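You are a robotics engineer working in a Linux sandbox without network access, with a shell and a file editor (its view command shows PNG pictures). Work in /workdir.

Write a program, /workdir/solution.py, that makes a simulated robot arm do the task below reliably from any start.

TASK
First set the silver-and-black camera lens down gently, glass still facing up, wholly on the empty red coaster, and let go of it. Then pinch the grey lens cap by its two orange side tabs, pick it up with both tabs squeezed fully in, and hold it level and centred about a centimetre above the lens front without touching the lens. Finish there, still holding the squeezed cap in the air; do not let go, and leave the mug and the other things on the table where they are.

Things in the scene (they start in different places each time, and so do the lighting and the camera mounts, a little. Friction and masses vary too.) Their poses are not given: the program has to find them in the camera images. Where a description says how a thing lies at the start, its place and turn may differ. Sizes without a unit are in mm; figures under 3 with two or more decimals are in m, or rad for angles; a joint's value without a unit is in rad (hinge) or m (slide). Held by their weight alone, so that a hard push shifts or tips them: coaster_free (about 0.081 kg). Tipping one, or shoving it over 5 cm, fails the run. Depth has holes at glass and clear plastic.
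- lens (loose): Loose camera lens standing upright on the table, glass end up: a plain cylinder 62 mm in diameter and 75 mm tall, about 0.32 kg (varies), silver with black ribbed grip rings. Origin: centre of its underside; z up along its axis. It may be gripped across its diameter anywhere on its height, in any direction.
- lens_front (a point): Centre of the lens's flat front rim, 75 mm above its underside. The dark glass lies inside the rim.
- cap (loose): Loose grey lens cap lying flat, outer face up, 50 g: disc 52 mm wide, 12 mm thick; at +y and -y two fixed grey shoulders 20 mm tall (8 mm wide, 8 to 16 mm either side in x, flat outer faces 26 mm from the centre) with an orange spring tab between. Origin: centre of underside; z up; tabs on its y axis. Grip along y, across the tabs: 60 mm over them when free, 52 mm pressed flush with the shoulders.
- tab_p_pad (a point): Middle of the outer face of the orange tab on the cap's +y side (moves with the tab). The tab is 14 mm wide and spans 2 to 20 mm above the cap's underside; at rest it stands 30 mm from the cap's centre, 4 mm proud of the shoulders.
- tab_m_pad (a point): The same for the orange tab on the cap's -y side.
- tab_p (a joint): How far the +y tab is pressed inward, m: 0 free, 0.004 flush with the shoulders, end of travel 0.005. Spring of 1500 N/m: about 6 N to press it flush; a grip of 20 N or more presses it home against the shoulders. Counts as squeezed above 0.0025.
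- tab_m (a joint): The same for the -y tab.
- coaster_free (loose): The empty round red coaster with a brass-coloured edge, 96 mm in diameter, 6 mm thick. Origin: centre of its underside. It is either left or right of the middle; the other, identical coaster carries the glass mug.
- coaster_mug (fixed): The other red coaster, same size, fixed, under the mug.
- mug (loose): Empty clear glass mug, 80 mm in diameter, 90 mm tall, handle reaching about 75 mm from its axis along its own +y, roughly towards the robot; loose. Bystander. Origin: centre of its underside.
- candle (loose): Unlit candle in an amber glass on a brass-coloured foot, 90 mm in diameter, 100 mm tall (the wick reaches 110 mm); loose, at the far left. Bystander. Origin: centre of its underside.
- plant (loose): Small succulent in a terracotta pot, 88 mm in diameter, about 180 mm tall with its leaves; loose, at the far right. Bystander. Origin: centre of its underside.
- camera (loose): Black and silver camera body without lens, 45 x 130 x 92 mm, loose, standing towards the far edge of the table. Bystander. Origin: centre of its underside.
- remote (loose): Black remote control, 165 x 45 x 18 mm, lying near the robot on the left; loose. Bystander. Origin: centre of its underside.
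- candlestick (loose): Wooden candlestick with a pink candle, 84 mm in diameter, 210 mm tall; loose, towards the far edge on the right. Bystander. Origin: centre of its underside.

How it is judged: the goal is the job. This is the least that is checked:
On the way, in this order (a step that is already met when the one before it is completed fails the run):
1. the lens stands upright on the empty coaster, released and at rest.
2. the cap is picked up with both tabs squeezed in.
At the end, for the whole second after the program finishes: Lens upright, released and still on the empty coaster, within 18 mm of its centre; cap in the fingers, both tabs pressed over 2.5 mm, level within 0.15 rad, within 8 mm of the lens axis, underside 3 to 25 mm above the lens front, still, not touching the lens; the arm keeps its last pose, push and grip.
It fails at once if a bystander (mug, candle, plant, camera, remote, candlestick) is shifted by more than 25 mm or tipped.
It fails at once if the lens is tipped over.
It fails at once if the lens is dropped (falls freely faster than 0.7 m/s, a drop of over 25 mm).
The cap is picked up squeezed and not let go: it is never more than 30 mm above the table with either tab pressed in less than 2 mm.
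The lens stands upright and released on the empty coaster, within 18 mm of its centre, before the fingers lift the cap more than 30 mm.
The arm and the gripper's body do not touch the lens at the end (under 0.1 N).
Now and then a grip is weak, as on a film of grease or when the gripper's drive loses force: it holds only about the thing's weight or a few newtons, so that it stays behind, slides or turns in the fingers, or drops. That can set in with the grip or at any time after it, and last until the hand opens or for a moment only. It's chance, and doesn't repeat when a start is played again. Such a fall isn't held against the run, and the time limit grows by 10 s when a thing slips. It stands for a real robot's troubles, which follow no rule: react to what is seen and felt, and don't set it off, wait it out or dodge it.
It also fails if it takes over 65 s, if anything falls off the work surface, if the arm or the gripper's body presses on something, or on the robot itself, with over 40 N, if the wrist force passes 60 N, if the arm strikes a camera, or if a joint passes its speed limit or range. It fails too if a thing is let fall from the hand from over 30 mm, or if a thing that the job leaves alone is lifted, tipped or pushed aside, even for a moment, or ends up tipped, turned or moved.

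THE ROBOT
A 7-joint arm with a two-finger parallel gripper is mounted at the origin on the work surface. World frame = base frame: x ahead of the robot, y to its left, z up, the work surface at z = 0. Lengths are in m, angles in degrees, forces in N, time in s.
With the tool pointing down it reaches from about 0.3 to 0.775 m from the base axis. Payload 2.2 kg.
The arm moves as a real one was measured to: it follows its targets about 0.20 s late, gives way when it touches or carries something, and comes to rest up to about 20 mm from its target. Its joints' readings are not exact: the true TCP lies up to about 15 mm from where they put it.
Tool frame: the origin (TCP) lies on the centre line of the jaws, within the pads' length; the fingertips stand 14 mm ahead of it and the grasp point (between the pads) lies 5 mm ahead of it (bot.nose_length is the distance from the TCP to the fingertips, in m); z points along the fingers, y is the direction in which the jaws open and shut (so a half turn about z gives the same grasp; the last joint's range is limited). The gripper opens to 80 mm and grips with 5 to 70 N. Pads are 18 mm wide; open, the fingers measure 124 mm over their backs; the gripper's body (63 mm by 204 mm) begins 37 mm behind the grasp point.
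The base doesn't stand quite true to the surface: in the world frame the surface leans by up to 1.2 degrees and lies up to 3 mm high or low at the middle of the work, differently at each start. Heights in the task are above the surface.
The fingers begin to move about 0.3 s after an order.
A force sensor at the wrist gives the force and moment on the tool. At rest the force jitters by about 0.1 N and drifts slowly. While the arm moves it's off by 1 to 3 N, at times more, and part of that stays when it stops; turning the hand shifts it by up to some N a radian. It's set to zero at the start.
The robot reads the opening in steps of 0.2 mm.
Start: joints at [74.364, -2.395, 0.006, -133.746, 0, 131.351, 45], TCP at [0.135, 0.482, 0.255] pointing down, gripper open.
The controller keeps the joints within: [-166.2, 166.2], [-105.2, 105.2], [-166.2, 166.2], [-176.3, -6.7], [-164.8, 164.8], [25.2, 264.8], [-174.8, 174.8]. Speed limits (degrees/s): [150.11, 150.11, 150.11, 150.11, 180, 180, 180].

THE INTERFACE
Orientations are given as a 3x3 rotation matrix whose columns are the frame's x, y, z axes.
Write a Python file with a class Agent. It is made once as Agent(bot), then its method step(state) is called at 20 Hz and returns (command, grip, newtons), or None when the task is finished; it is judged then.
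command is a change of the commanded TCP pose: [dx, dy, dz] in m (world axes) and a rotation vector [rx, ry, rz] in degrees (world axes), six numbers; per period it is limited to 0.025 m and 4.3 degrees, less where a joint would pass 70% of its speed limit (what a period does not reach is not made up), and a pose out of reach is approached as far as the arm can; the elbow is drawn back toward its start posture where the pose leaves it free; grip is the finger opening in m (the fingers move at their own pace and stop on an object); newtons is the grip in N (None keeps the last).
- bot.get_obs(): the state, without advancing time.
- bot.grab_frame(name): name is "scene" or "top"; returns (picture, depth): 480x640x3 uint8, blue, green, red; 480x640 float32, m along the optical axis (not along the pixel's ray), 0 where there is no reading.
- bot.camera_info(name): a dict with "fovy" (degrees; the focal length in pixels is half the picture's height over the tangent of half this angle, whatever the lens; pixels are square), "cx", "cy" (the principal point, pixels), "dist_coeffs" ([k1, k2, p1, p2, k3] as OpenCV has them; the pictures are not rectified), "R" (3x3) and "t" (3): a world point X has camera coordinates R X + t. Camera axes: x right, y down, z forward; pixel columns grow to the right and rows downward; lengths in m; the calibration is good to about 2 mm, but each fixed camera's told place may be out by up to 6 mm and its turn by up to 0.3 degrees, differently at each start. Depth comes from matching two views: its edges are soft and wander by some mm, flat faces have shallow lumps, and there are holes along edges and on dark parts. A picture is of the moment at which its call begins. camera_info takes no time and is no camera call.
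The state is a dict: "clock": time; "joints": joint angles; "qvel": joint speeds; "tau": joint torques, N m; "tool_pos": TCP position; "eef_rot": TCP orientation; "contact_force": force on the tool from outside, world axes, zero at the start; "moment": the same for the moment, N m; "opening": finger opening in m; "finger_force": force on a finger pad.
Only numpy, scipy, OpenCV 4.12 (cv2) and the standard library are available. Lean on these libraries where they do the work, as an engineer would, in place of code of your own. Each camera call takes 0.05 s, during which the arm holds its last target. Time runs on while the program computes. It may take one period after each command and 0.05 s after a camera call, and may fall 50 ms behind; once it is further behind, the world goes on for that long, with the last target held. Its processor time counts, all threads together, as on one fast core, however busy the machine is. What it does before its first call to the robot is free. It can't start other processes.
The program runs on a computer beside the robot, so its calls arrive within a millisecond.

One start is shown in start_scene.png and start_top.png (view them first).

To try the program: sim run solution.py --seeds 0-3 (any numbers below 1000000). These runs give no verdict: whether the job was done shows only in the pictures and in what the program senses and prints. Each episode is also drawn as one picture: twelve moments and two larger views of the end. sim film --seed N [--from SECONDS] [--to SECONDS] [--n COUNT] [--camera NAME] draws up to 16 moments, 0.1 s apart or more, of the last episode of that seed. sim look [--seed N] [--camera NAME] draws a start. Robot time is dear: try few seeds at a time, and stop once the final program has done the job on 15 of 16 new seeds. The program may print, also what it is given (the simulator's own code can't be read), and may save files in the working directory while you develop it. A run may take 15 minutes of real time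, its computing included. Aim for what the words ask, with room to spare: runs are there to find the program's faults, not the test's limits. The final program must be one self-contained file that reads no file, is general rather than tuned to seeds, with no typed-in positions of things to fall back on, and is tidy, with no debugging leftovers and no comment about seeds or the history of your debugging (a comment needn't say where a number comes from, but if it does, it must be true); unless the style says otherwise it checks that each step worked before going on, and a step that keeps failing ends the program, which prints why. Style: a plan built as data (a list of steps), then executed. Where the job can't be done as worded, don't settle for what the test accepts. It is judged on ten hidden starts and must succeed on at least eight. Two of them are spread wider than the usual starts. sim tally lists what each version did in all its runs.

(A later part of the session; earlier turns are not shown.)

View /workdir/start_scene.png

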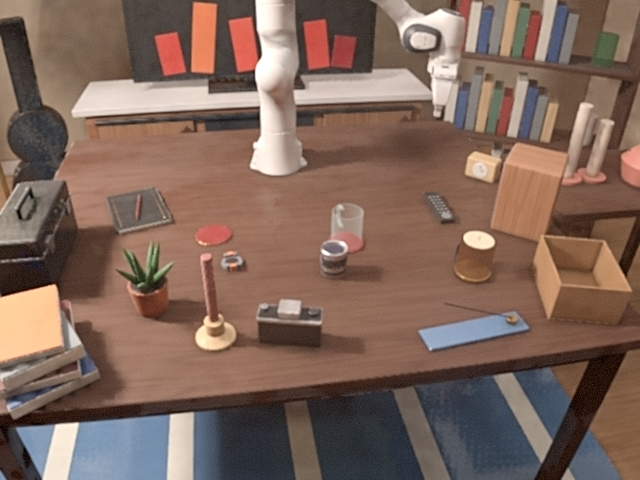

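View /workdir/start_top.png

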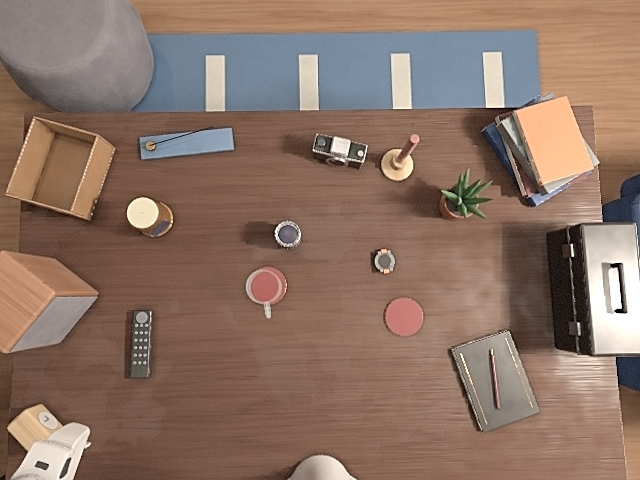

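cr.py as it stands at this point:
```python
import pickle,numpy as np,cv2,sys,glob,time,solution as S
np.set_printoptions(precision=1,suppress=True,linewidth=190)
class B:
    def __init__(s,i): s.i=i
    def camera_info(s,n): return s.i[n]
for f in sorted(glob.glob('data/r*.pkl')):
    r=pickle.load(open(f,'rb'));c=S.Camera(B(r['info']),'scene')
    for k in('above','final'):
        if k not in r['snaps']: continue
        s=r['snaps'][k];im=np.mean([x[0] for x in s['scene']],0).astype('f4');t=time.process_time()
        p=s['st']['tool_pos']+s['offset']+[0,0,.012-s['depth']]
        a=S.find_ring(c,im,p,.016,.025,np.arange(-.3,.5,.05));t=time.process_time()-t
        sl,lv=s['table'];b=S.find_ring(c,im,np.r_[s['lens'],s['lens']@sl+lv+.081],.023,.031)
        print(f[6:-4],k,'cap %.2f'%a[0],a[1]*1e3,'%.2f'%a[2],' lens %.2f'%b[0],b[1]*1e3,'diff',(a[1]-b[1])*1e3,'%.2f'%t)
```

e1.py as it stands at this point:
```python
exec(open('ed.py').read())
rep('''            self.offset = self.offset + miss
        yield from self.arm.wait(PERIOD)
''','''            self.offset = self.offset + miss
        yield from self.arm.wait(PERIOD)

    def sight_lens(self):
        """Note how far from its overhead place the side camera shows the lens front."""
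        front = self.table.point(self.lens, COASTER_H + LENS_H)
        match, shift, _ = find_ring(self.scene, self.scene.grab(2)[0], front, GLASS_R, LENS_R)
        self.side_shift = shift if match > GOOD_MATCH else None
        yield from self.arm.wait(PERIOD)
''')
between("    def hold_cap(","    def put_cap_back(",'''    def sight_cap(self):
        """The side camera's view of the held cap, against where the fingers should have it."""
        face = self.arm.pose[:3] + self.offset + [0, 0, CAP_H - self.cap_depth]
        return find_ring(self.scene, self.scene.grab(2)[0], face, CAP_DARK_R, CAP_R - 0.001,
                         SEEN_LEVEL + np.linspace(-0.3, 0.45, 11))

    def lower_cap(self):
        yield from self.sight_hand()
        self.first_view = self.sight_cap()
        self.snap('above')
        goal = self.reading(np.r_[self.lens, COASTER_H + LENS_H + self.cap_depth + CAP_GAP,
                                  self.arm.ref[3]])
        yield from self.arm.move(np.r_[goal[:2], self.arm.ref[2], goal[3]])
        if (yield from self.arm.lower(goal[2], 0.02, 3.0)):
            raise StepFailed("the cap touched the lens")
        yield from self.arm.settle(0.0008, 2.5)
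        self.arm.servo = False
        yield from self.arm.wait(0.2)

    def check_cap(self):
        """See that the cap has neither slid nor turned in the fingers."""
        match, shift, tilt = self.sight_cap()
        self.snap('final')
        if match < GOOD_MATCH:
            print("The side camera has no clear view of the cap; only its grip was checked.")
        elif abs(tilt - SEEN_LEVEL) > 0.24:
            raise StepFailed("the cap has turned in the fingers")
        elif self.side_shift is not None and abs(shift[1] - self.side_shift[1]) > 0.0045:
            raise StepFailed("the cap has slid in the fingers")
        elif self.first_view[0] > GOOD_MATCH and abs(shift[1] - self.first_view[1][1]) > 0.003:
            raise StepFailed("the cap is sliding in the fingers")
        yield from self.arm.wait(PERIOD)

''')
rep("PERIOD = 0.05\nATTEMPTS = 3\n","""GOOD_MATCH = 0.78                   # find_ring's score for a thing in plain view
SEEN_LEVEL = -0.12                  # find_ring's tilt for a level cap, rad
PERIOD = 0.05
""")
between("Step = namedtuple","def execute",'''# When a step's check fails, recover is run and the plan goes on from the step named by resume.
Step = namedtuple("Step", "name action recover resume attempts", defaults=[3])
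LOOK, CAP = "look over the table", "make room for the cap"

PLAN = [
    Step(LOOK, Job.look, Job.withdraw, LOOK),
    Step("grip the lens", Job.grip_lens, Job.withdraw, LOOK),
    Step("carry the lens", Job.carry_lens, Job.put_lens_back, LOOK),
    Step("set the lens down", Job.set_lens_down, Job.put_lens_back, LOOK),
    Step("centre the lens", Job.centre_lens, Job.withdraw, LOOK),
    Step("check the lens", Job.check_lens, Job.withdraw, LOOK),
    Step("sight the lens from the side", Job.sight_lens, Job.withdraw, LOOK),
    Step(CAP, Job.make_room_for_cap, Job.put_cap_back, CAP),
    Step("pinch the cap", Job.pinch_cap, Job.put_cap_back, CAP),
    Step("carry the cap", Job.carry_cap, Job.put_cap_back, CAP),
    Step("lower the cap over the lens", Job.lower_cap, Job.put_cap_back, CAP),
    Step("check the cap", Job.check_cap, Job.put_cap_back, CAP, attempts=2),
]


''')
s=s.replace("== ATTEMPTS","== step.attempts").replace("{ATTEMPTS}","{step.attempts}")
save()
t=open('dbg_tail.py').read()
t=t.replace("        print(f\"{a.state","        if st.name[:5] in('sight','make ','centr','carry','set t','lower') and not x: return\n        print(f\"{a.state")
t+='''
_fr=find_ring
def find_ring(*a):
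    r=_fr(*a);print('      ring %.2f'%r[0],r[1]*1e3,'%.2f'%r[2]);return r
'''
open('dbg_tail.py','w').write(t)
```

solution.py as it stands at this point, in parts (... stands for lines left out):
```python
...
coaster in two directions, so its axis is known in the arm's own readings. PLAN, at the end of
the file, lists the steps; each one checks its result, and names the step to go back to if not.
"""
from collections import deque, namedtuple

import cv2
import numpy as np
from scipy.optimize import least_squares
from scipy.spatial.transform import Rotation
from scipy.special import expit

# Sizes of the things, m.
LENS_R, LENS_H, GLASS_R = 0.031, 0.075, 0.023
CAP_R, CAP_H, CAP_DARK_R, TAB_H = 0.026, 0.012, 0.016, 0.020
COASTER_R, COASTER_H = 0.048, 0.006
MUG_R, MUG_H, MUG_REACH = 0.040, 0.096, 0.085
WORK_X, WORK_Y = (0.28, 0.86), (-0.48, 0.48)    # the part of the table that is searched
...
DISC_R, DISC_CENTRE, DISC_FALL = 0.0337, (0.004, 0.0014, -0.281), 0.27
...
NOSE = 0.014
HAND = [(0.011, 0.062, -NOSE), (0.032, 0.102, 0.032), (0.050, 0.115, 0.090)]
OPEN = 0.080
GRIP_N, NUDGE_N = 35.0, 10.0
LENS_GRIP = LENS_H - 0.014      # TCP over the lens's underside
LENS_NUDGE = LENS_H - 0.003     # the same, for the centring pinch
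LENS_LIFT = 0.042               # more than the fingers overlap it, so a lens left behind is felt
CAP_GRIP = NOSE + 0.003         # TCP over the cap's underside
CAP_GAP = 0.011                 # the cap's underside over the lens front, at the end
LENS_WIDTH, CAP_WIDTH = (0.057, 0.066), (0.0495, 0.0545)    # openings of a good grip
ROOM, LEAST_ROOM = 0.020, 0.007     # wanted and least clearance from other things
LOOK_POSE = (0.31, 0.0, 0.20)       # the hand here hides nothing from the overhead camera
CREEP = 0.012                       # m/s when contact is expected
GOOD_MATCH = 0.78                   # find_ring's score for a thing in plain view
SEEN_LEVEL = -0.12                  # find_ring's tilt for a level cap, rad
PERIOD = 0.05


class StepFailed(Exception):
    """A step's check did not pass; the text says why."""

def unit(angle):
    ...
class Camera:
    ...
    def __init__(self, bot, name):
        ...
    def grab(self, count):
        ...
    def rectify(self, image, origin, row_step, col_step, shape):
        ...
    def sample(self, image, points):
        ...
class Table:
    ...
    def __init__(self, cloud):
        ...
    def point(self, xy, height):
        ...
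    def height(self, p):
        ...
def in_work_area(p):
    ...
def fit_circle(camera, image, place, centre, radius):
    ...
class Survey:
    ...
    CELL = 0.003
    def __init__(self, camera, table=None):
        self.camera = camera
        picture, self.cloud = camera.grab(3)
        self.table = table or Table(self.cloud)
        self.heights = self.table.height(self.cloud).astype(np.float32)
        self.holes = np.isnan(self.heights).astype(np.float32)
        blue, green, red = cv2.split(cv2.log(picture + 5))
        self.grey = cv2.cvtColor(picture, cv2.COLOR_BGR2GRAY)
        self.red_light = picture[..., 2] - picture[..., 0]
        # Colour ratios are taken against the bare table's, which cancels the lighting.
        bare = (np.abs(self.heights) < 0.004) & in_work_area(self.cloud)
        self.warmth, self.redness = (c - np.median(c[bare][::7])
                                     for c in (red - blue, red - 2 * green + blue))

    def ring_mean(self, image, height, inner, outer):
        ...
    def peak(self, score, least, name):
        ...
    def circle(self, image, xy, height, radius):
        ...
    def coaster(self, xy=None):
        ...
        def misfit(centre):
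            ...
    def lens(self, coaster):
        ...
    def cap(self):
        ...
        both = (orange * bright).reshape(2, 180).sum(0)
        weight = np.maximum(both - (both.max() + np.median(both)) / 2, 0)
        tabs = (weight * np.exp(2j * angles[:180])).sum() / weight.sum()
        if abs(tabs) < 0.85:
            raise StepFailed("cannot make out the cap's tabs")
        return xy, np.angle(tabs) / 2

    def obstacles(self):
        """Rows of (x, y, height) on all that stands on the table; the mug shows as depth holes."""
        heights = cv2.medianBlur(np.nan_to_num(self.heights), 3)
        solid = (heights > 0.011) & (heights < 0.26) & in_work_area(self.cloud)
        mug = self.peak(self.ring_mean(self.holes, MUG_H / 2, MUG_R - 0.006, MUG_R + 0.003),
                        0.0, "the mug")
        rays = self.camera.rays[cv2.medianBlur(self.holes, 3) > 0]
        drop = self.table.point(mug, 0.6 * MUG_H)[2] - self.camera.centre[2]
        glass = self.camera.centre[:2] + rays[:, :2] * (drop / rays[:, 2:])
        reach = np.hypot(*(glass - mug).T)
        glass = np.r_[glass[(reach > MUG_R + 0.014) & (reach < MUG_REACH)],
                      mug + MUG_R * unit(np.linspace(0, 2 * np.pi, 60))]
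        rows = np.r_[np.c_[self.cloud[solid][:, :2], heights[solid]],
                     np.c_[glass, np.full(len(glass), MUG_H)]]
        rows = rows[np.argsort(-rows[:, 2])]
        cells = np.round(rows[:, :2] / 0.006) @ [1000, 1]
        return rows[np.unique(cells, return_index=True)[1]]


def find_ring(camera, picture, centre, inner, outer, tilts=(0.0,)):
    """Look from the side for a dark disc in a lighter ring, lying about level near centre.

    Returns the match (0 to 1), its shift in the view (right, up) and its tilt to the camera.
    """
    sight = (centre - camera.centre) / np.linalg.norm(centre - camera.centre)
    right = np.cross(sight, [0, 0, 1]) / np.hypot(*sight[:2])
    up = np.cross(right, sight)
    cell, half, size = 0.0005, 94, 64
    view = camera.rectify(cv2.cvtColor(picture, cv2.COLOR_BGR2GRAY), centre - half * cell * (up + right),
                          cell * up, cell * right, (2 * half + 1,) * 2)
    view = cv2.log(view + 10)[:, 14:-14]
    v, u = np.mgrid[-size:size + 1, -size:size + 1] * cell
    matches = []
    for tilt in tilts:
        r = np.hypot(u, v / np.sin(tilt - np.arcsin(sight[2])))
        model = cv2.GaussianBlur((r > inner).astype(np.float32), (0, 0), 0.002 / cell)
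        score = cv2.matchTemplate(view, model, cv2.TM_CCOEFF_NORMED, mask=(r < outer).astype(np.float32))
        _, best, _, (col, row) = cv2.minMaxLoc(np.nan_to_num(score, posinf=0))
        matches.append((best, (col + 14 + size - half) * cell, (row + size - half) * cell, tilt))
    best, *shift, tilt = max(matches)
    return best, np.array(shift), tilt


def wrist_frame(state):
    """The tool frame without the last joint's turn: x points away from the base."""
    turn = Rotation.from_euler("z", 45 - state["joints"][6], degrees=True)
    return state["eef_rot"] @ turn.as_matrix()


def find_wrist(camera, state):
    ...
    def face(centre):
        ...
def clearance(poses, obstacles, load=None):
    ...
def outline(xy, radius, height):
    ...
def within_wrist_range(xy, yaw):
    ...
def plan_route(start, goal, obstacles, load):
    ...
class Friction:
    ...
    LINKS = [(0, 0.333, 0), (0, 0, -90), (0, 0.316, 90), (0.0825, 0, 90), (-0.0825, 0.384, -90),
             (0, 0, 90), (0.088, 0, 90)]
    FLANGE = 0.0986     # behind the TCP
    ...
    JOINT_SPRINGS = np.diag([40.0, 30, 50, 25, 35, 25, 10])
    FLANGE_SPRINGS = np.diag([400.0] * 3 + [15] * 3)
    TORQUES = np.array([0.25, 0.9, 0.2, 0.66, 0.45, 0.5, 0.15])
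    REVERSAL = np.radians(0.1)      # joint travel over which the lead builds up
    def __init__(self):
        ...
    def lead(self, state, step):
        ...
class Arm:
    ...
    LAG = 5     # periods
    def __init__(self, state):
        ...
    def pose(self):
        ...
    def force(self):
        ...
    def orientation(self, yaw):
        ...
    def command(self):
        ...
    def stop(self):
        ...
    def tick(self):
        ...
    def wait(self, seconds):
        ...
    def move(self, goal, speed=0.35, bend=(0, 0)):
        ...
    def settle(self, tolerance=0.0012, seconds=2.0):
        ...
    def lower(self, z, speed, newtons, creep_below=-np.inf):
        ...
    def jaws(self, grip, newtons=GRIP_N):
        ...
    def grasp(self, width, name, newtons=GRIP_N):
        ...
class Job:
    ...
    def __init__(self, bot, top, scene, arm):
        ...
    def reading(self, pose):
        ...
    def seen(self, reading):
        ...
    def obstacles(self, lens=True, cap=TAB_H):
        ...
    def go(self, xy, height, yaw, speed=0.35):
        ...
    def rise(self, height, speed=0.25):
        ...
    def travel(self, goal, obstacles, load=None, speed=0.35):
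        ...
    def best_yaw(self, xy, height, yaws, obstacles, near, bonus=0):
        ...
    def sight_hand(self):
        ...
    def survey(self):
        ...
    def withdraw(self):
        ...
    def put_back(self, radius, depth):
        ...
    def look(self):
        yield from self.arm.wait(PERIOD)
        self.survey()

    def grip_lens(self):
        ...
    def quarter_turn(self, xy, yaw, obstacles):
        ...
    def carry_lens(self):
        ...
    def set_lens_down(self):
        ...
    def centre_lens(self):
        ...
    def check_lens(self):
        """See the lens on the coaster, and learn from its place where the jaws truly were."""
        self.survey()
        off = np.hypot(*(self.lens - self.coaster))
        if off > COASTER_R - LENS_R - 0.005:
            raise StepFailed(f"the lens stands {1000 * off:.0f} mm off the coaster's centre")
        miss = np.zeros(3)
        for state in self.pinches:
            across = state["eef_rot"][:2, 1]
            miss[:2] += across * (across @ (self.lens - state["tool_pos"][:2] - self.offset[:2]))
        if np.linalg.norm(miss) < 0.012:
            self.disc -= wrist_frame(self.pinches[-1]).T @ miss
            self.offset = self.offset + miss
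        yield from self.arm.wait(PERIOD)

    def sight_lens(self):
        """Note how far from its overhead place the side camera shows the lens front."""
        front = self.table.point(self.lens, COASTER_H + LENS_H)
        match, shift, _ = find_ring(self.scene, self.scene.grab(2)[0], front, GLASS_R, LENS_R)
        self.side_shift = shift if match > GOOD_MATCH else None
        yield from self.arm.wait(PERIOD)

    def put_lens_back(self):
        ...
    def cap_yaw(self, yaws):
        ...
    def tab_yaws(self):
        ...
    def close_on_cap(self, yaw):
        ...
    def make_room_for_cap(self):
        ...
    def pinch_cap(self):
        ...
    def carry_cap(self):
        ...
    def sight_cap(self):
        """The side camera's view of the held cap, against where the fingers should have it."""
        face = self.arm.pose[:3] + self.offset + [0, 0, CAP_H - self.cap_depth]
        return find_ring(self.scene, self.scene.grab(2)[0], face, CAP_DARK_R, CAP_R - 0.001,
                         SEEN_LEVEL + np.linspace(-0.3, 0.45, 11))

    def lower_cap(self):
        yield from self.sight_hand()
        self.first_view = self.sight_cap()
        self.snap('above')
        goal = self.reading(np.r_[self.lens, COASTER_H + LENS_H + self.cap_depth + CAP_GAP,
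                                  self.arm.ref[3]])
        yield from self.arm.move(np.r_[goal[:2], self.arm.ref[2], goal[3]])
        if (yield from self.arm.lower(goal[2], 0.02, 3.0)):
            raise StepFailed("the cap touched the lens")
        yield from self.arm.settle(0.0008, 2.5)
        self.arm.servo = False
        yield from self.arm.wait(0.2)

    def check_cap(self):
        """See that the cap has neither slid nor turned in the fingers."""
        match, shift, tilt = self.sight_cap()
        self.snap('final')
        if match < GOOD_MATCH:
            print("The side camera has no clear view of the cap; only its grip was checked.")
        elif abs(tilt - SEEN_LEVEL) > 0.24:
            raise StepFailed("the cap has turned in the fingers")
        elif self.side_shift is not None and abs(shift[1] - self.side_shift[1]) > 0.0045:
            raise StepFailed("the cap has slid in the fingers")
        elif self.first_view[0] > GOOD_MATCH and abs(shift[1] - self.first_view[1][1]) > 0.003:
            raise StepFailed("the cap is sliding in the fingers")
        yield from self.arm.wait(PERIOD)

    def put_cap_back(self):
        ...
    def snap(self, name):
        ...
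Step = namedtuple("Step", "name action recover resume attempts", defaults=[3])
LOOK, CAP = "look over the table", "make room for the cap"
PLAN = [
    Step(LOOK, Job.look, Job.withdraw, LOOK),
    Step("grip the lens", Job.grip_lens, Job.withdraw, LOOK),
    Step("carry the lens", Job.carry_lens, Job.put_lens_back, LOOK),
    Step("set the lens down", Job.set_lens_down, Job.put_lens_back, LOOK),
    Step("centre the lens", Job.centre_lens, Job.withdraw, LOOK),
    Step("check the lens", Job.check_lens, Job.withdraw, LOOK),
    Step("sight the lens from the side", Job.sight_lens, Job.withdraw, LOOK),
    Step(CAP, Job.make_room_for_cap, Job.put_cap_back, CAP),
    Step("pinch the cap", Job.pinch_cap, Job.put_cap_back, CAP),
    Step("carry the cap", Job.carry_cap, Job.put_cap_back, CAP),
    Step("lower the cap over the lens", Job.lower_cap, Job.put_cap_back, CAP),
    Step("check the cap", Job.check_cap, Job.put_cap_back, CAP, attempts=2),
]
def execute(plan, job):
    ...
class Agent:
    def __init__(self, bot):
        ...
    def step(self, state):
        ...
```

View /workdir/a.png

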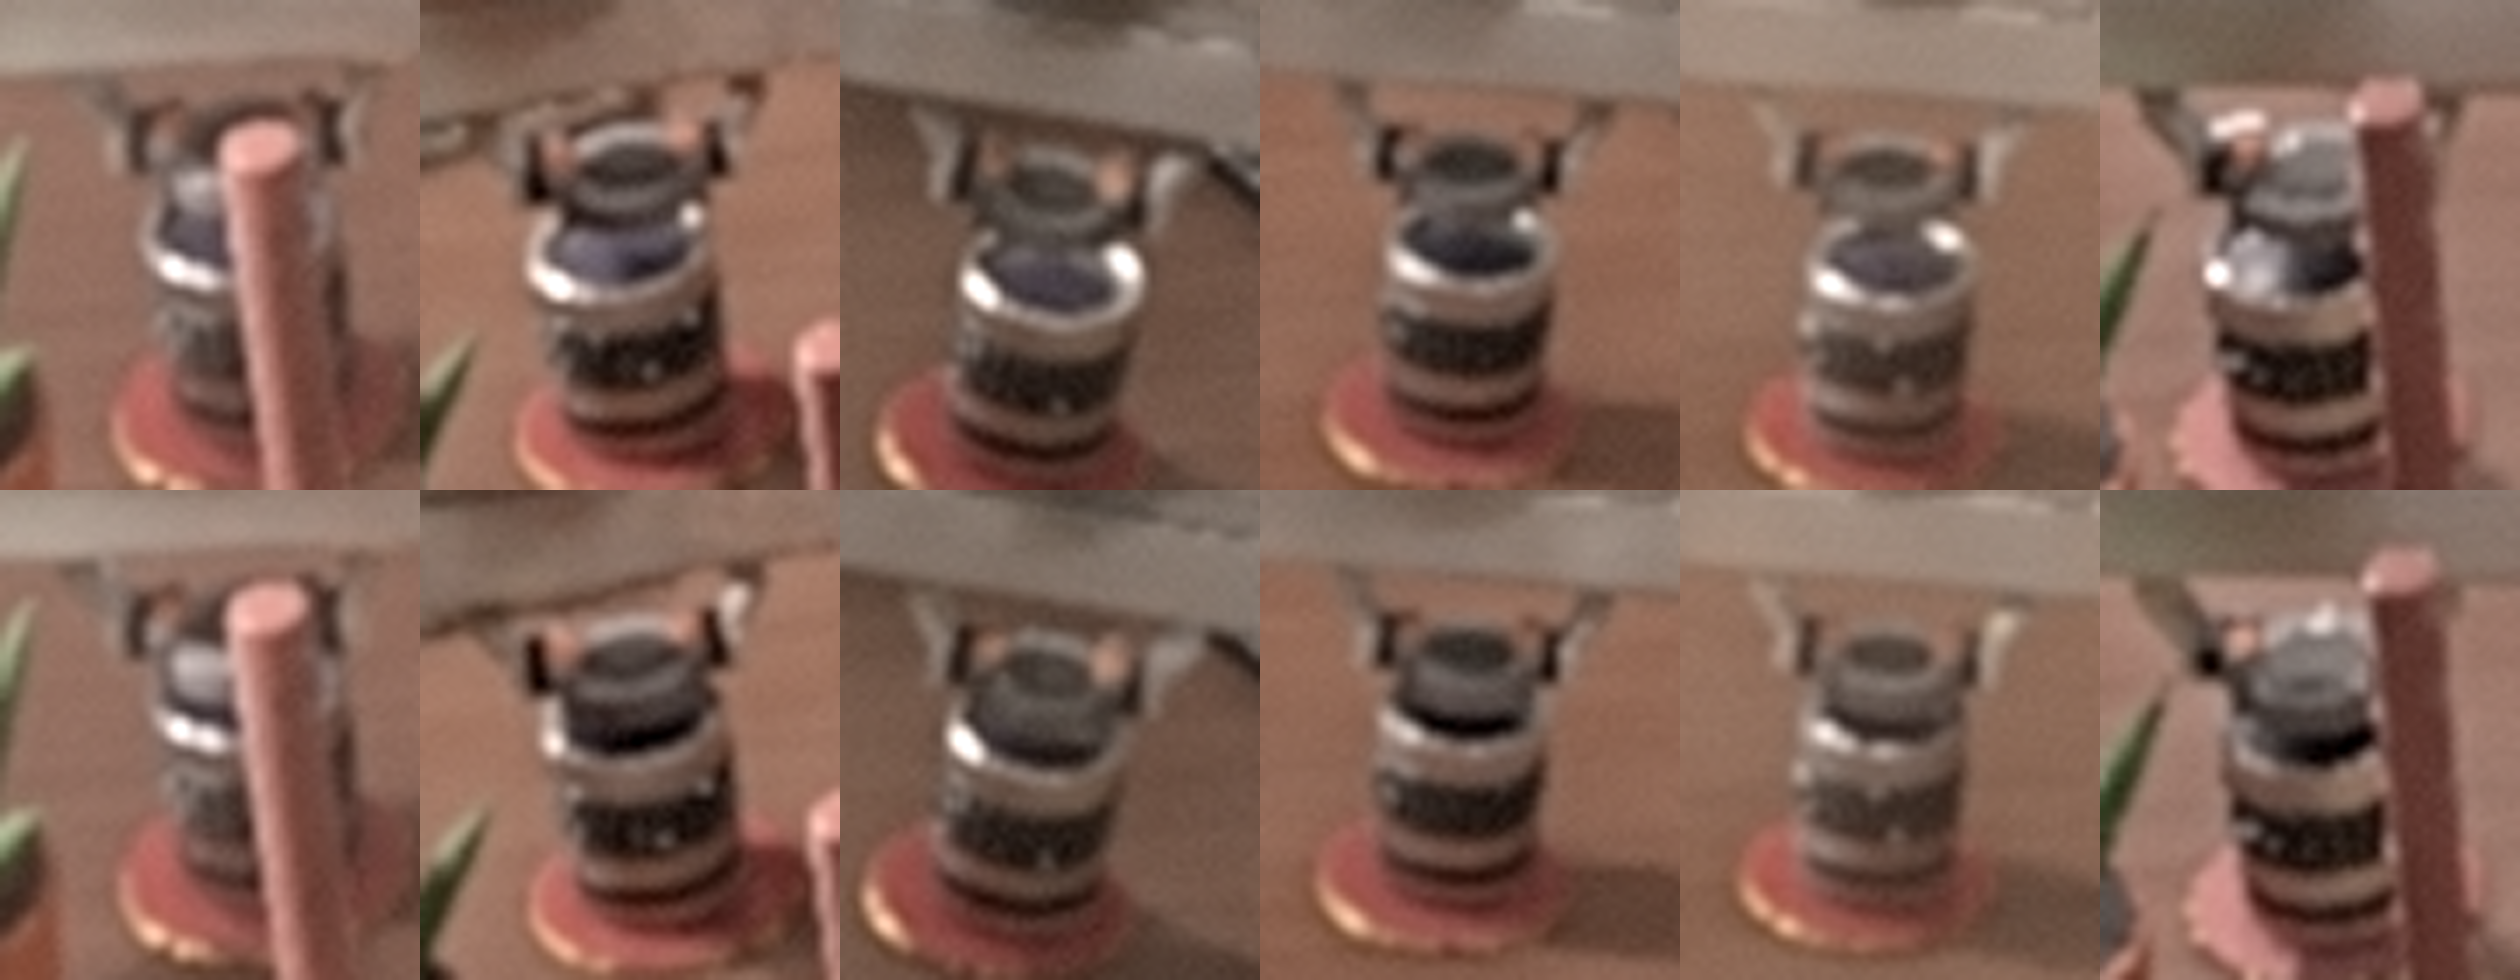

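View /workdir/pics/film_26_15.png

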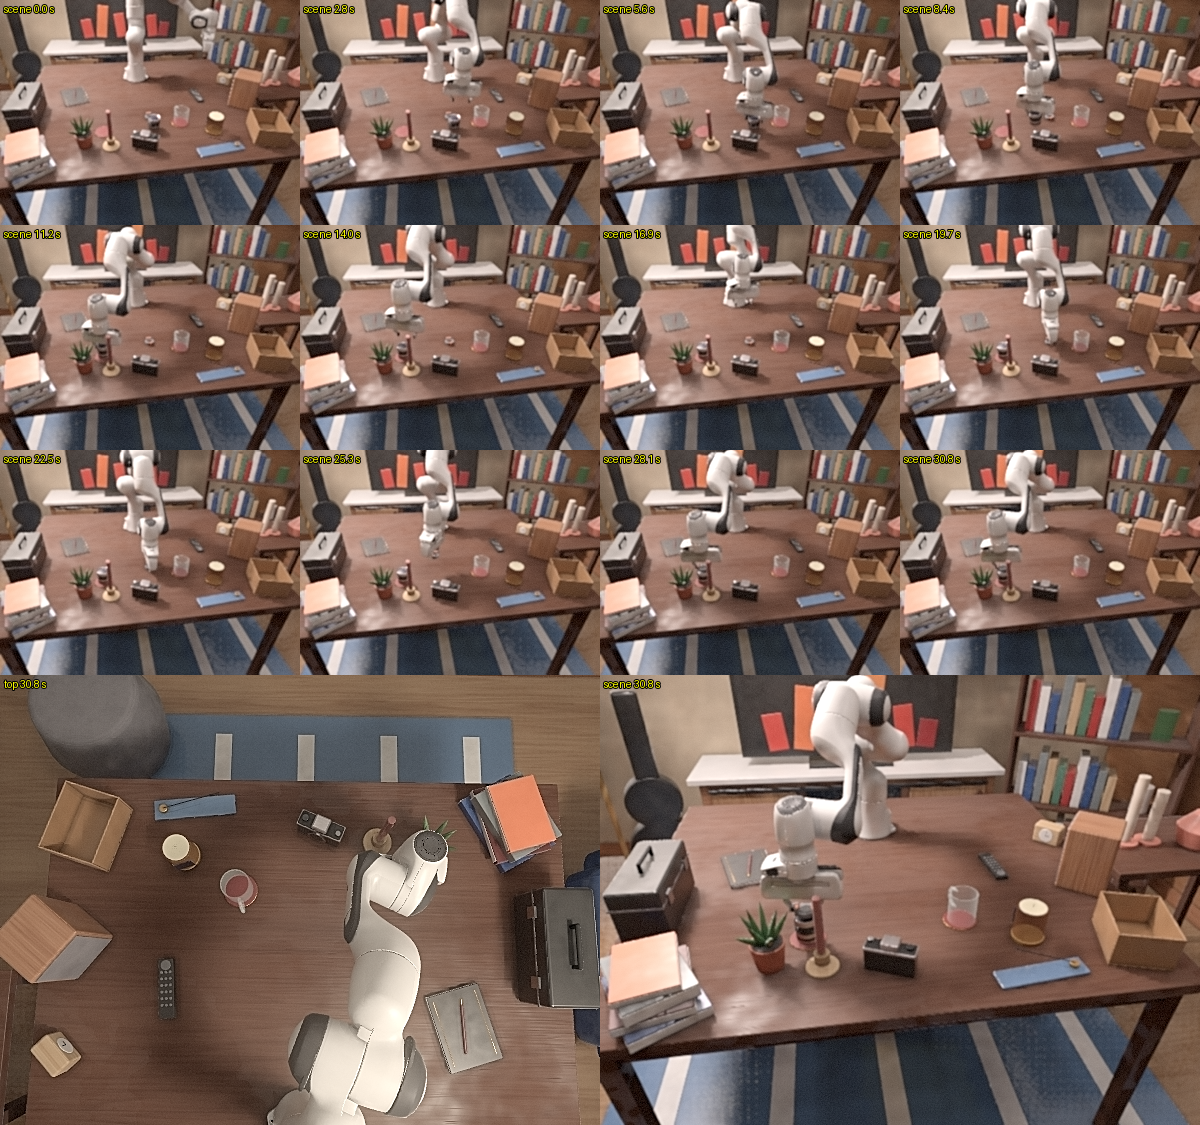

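```bash
cd /workdir; cat > cr.py <<'E'
import pickle,numpy as np,cv2,sys,glob,time,solution as S
from scipy.ndimage import gaussian_filter1d as gf
np.set_printoptions(precision=1,suppress=True,linewidth=190)
class B:
    def __init__(s,i): s.i=i
    def camera_info(s,n): return s.i[n]
for f in sorted(glob.glob('data/r*.pkl')):
    r=pickle.load(open(f,'rb'));c=S.Camera(B(r['info']),'scene');o=''
    for k in('above','final'):
        if k not in r['snaps']: continue
        s=r['snaps'][k];im=np.mean([x[0] for x in s['scene']],0).astype('f4')
        p=s['st']['tool_pos']+s['offset']+[0,0,.012-s['depth']]
        a=S.find_ring(c,im,p,.016,.023)
        sight=(p-c.centre)/np.linalg.norm(p-c.centre);right=np.cross(sight,[0,0,1])/np.hypot(*sight[:2]);up=np.cross(right,sight)
        q=p+a[1][0]*right+a[1][1]*up;v=np.arange(-.016,.0161,.0002)
        pr=c.sample(np.log(im.mean(2)+10),q+v[:,None,None]*up+np.linspace(-.006,.006,7)[None,:,None]*right).mean(1)
        g=gf(pr,4,order=1);n=len(v)//2;lo=v[g[:n].argmin()];hi=v[n+g[n:].argmax()]
        o+=' | %.2f %s mid %.1f tilt %.2f'%(a[0],a[1]*1e3,(a[1][1]+(lo+hi)/2)*1e3,np.arcsin(min(1,(hi-lo)/.031))+np.arcsin(sight[2]))
    print(f[6:-4],o)
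T=[]
for n in('8710','25714','18085'):
    r=pickle.load(open(f'data/r{n}.pkl','rb'));c=S.Camera(B(r['info']),'top');sc=S.Camera(B(r['info']),'scene')
    _,st,im,cl=r['frames'][0];c.grab=lambda k:(im.astype('f4'),cl.astype('f4'));V=S.Survey(c);ob=V.obstacles()
    col=[]
    for cam,img,(x,y) in((sc,[f[2] for f in r['frames'] if f[0]=='scene'][0],(110,210)),(c,im,(370,110))):
        P=V.table.point(ob[:,:2],ob[:,2]);uv=cv2.projectPoints(P,cv2.Rodrigues(cam.R)[0],cam.t,cam.K,cam.dist)[0][:,0]
        v=cv2.resize(img[y:y+140,x:x+150],None,fx=4,fy=4,interpolation=cv2.INTER_CUBIC)
        for q in uv: cv2.circle(v,tuple(((q-[x,y]+.5)*4).astype(int)),2,(255,255,0),-1)
        col.append(v)
    T.append(np.vstack(col))
cv2.imwrite('b.png',np.hstack(T))
E
python3 cr.py
```

View /workdir/b.png

```text
11604  | 0.94 [-1.5 -1.5] mid -1.7 tilt -0.02 | 0.94 [-1.  -1.5] mid -1.9 tilt 0.00
16423  | 0.88 [ 2.5 -6. ] mid -4.9 tilt -0.11 | 0.81 [ 2.  -6.5] mid -4.9 tilt -0.11
16966  | 0.90 [-3.5 -5. ] mid -3.6 tilt -0.08 | 0.94 [-2.5 -4. ] mid -3.7 tilt -0.07
17755  | 0.94 [ -3.5 -10. ] mid -9.9 tilt -0.10 | 0.95 [-3.5 -9. ] mid -9.2 tilt -0.09
18085  | 0.72 [-5. -4.] mid -2.2 tilt -0.09 | 0.68 [-7.  -3.5] mid -2.3 tilt -0.09
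18841  | 0.83 [-4.5 -6. ] mid -6.7 tilt -0.05 | 0.93 [-3.5 -5. ] mid -5.3 tilt -0.03
25714  | 0.34 [ 1.5 15. ] mid 13.0 tilt -0.39 | 0.36 [ -8. -15.] mid -19.2 tilt -0.32
3735 
4108  | 0.94 [-3.5  1.5] mid 1.6 tilt -0.07 | 0.92 [-3.5  1. ] mid 1.7 tilt -0.10
4937  | 0.90 [ 2. -2.] mid -2.3 tilt -0.07 | 0.93 [ 2.  -1.5] mid -1.8 tilt -0.10
5172  | 0.84 [-2.5  1.5] mid 2.6 tilt -0.06 | 0.86 [-2.5  3. ] mid 3.4 tilt -0.04
7366  | 0.79 [ -1.  -10.5] mid -10.2 tilt -0.05 | 0.78 [  0.  -10.5] mid -10.2 tilt -0.04
8710  | 0.07 [-8. -5.] mid -5.2 tilt -0.09 | 0.06 [-4.5 -4. ] mid -5.3 tilt 0.02
```

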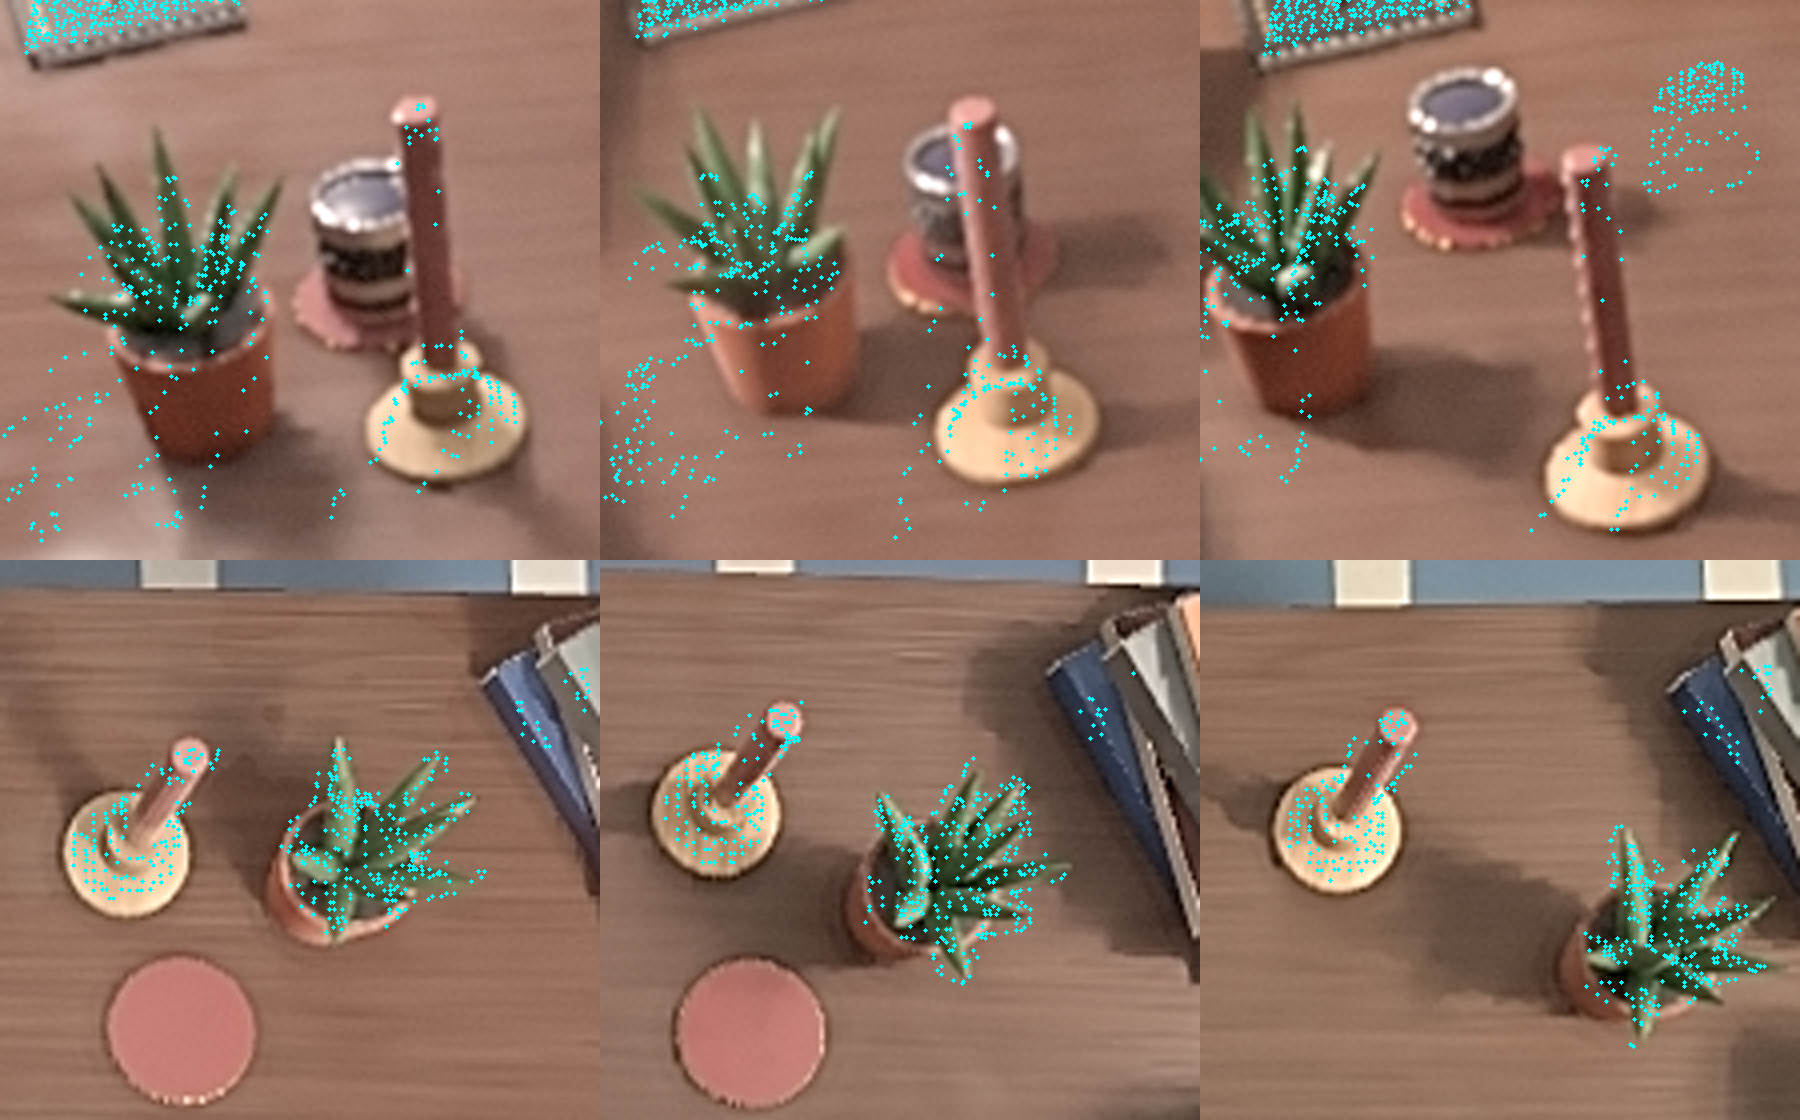

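```bash
cd /workdir; cp solution.py old.py; cat > e1.py <<'E'
exec(open('ed.py').read())
between("def find_ring(","def wrist_frame(",'''Ring = namedtuple("Ring", "match rise tilt")


def find_ring(camera, centre, inner, outer):
    """Look from the side for a dark disc in a lighter ring, lying about level near centre.

    Returns how well it matches (0 to 1), how far above centre it shows in the view, and its
    tilt toward the camera, judged from the distance between its near and far edges.
    """
    shade = cv2.log(cv2.cvtColor(camera.grab(2)[0], cv2.COLOR_BGR2GRAY) + 10)
    sight = (centre - camera.centre) / np.linalg.norm(centre - camera.centre)
    right = np.cross(sight, [0, 0, 1]) / np.hypot(*sight[:2])
    up = np.cross(right, sight)
    cell, size, rows, cols = 0.0005, 64, 36, 22     # the model's half size and the search range
    corner = centre - cell * ((size + rows) * up + (size + cols) * right)
    view = camera.rectify(shade, corner, cell * up, cell * right,
                          (2 * (size + rows) + 1, 2 * (size + cols) + 1))
    v, u = np.mgrid[-size:size + 1, -size:size + 1] * cell
    r = np.hypot(u, v / sight[2])
    model = cv2.GaussianBlur((r > inner).astype(np.float32), (0, 0), 4)
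    score = cv2.matchTemplate(view, model, cv2.TM_CCOEFF_NORMED, mask=(r < outer).astype(np.float32))
    _, match, _, (col, row) = cv2.minMaxLoc(np.nan_to_num(score, posinf=0))
    middle = centre + cell * ((row - rows) * up + (col - cols) * right)
    along = np.linspace(-inner, inner, 161)
    strip = middle + along[:, None, None] * up + np.linspace(-0.006, 0.006, 7)[:, None] * right
    slope = gaussian_filter1d(camera.sample(shade, strip).mean(1), 4, order=1)
    near, far = along[slope[:80].argmin()], along[80 + slope[80:].argmax()]
    tilt = np.arcsin((far - near) / (2 * inner)) + np.arcsin(sight[2])
    return Ring(match, (row - rows) * cell + (near + far) / 2, tilt)


''')
rep("from scipy.optimize","from scipy.ndimage import gaussian_filter1d\nfrom scipy.optimize")
rep('''        match, shift, _ = find_ring(self.scene, self.scene.grab(2)[0], front, GLASS_R, LENS_R)
        self.side_shift = shift if match > GOOD_MATCH else None
''','''        self.lens_view = find_ring(self.scene, front, GLASS_R, LENS_R)
''')
rep('''find_ring(self.scene, self.scene.grab(2)[0], face, CAP_DARK_R, CAP_R - 0.001,
                         SEEN_LEVEL + np.linspace(-0.3, 0.45, 11))''','find_ring(self.scene, face, CAP_DARK_R, CAP_R - 0.003)')
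between("        match, shift, tilt = self.sight_cap()","        yield from self.arm.wait(PERIOD)",'''        view = self.sight_cap()
        self.snap('final')
        if view.match < GOOD_MATCH:
            print("The side camera has no clear view of the cap; only its grip was checked.")
        elif abs(view.tilt - SEEN_LEVEL) > 0.13:
            raise StepFailed("the cap has turned in the fingers")
        elif any(other.match > GOOD_MATCH and abs(view.rise - other.rise) > allowed
                 for other, allowed in ((self.lens_view, 0.0045), (self.first_view, 0.003))):
            raise StepFailed("the cap has slid in the fingers")
''')
rep("GOOD_MATCH = 0.78 ","GOOD_MATCH = 0.70 ");rep("SEEN_LEVEL = -0.12","SEEN_LEVEL = -0.08")
rep('''        self.red_light =''','''        self.leaf = (green - red > 0.03) & (green - blue > 0.1)
        self.red_light =''')
between("    def obstacles(self):","def find_ring" if 0 else "Ring = named",'''    def along_rays(self, mask, height):
        """Where the rays of the masked pixels are at a height above the table."""
        rays, eye = self.camera.rays[mask], self.camera.centre
        reach = (self.table.height(eye) - height) / -(rays[:, 2] - rays[:, :2] @ self.table.slope)
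        return eye[:2] + rays[:, :2] * reach[:, None]

    def obstacles(self):
        """Rows of (x, y, height) on all that stands on the table."""
        heights = cv2.medianBlur(np.nan_to_num(self.heights), 3)
        solid = (heights > 0.011) & (heights < 0.26) & in_work_area(self.cloud)
        # The mug shows only as holes in the depth: a ring, and the handle outside it.
        mug = self.peak(self.ring_mean(self.holes, MUG_H / 2, MUG_R - 0.006, MUG_R + 0.003),
                        0.3, "the mug")
        glass = self.along_rays(cv2.medianBlur(self.holes, 3) > 0, 0.6 * MUG_H)
        reach = np.hypot(*(glass - mug).T)
        handle = glass[(reach > MUG_R + 0.014) & (reach < MUG_REACH)]
        # Depth misses the thin tips of leaves, so they are put just above the leaf nearby.
        tips = cv2.dilate(heights * (solid & self.leaf), np.ones((11, 11))) + 0.015
        leaf = self.leaf & (tips > 0.07)
        rows = np.r_[np.c_[self.cloud[solid][:, :2], heights[solid]],
                     np.c_[self.along_rays(leaf, tips[leaf]), tips[leaf]],
                     np.c_[handle, np.full(len(handle), MUG_H)], outline(mug, MUG_R, MUG_H)]
        rows = rows[np.argsort(-rows[:, 2])]
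        cells = np.round(rows[:, :2] / 0.006) @ [1000, 1]
        return rows[np.unique(cells, return_index=True)[1]]


''')
save()
t=open('dbg_tail.py').read().replace("r[1]*1e3","'%.1f'%(r[1]*1e3)");open('dbg_tail.py','w').write(t)
t=open('cr.py').read()
i=t.index("        a=S.find_ring");j=t.index("    print(f[6")
t=t[:i]+"""        c.grab=lambda k:(im,None);a=S.find_ring(c,p,.016,.023);o+=' | %.2f %.1f %.2f'%(a[0],a[1]*1e3,a[2])
    fr=[x for x in r['frames'] if x[0]=='scene']
    if fr:
        sl,lv=s['table'];c.grab=lambda k:(fr[0][2].astype('f4'),None);a=S.find_ring(c,np.r_[s['lens'],s['lens']@sl+lv+.081],.023,.031);o+=' LENS %.2f %.1f %.2f'%(a[0],a[1]*1e3,a[2])
    t=S.Camera(B(r['info']),'top');_,st,im,cl=r['frames'][0];t.grab=lambda k:(im.astype('f4'),cl.astype('f4'));V=S.Survey(t);ob=V.obstacles();co=V.coaster();l=V.lens(co)[0];ob=ob[np.hypot(*(ob[:,:2]-l).T)>.045]
    o+=' room %.0f'%(1e3*S.clearance([np.r_[co,.067,y] for y in np.arange(0,3.14,.1)],ob).max())
"""+t[j:];open('cr.py','w').write(t)
E
python3 e1.py; python3 cr.py
```

View /workdir/b.png

```text
11604  | 0.94 -1.7 -0.04 | 0.94 -1.9 -0.02 LENS 0.85 -2.1 -0.04 room 1000
16423  | 0.88 -4.9 -0.12 | 0.81 -4.9 -0.12 room 65
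16966  | 0.90 -3.6 -0.10 | 0.94 -3.7 -0.09 LENS 0.85 -4.9 -0.02 room 134
17755  | 0.94 -9.9 -0.11 | 0.95 -9.2 -0.10 room 154
18085  | 0.72 -2.2 -0.10 | 0.68 -2.3 -0.11 LENS 0.83 -3.1 0.01 room 68
18841  | 0.83 -6.7 -0.06 | 0.93 -5.3 -0.05 room 102
25714  | 0.45 -21.8 -0.01 | 0.40 12.0 0.10 LENS 0.40 5.4 0.07 room 34
3735  room 89
4108  | 0.94 1.6 -0.08 | 0.92 1.7 -0.11 room 91
4937  | 0.90 -2.3 -0.08 | 0.93 -1.8 -0.12 room 86
5172  | 0.84 2.6 -0.08 | 0.86 3.4 -0.06 room 100
7366  | 0.79 -10.2 -0.07 | 0.78 -10.2 -0.06 LENS 0.91 -11.1 -0.04 room 102
8710  | 0.19 3.6 -0.33 | 0.16 -16.3 -0.14 LENS 0.14 -3.6 -0.07 room 32
```

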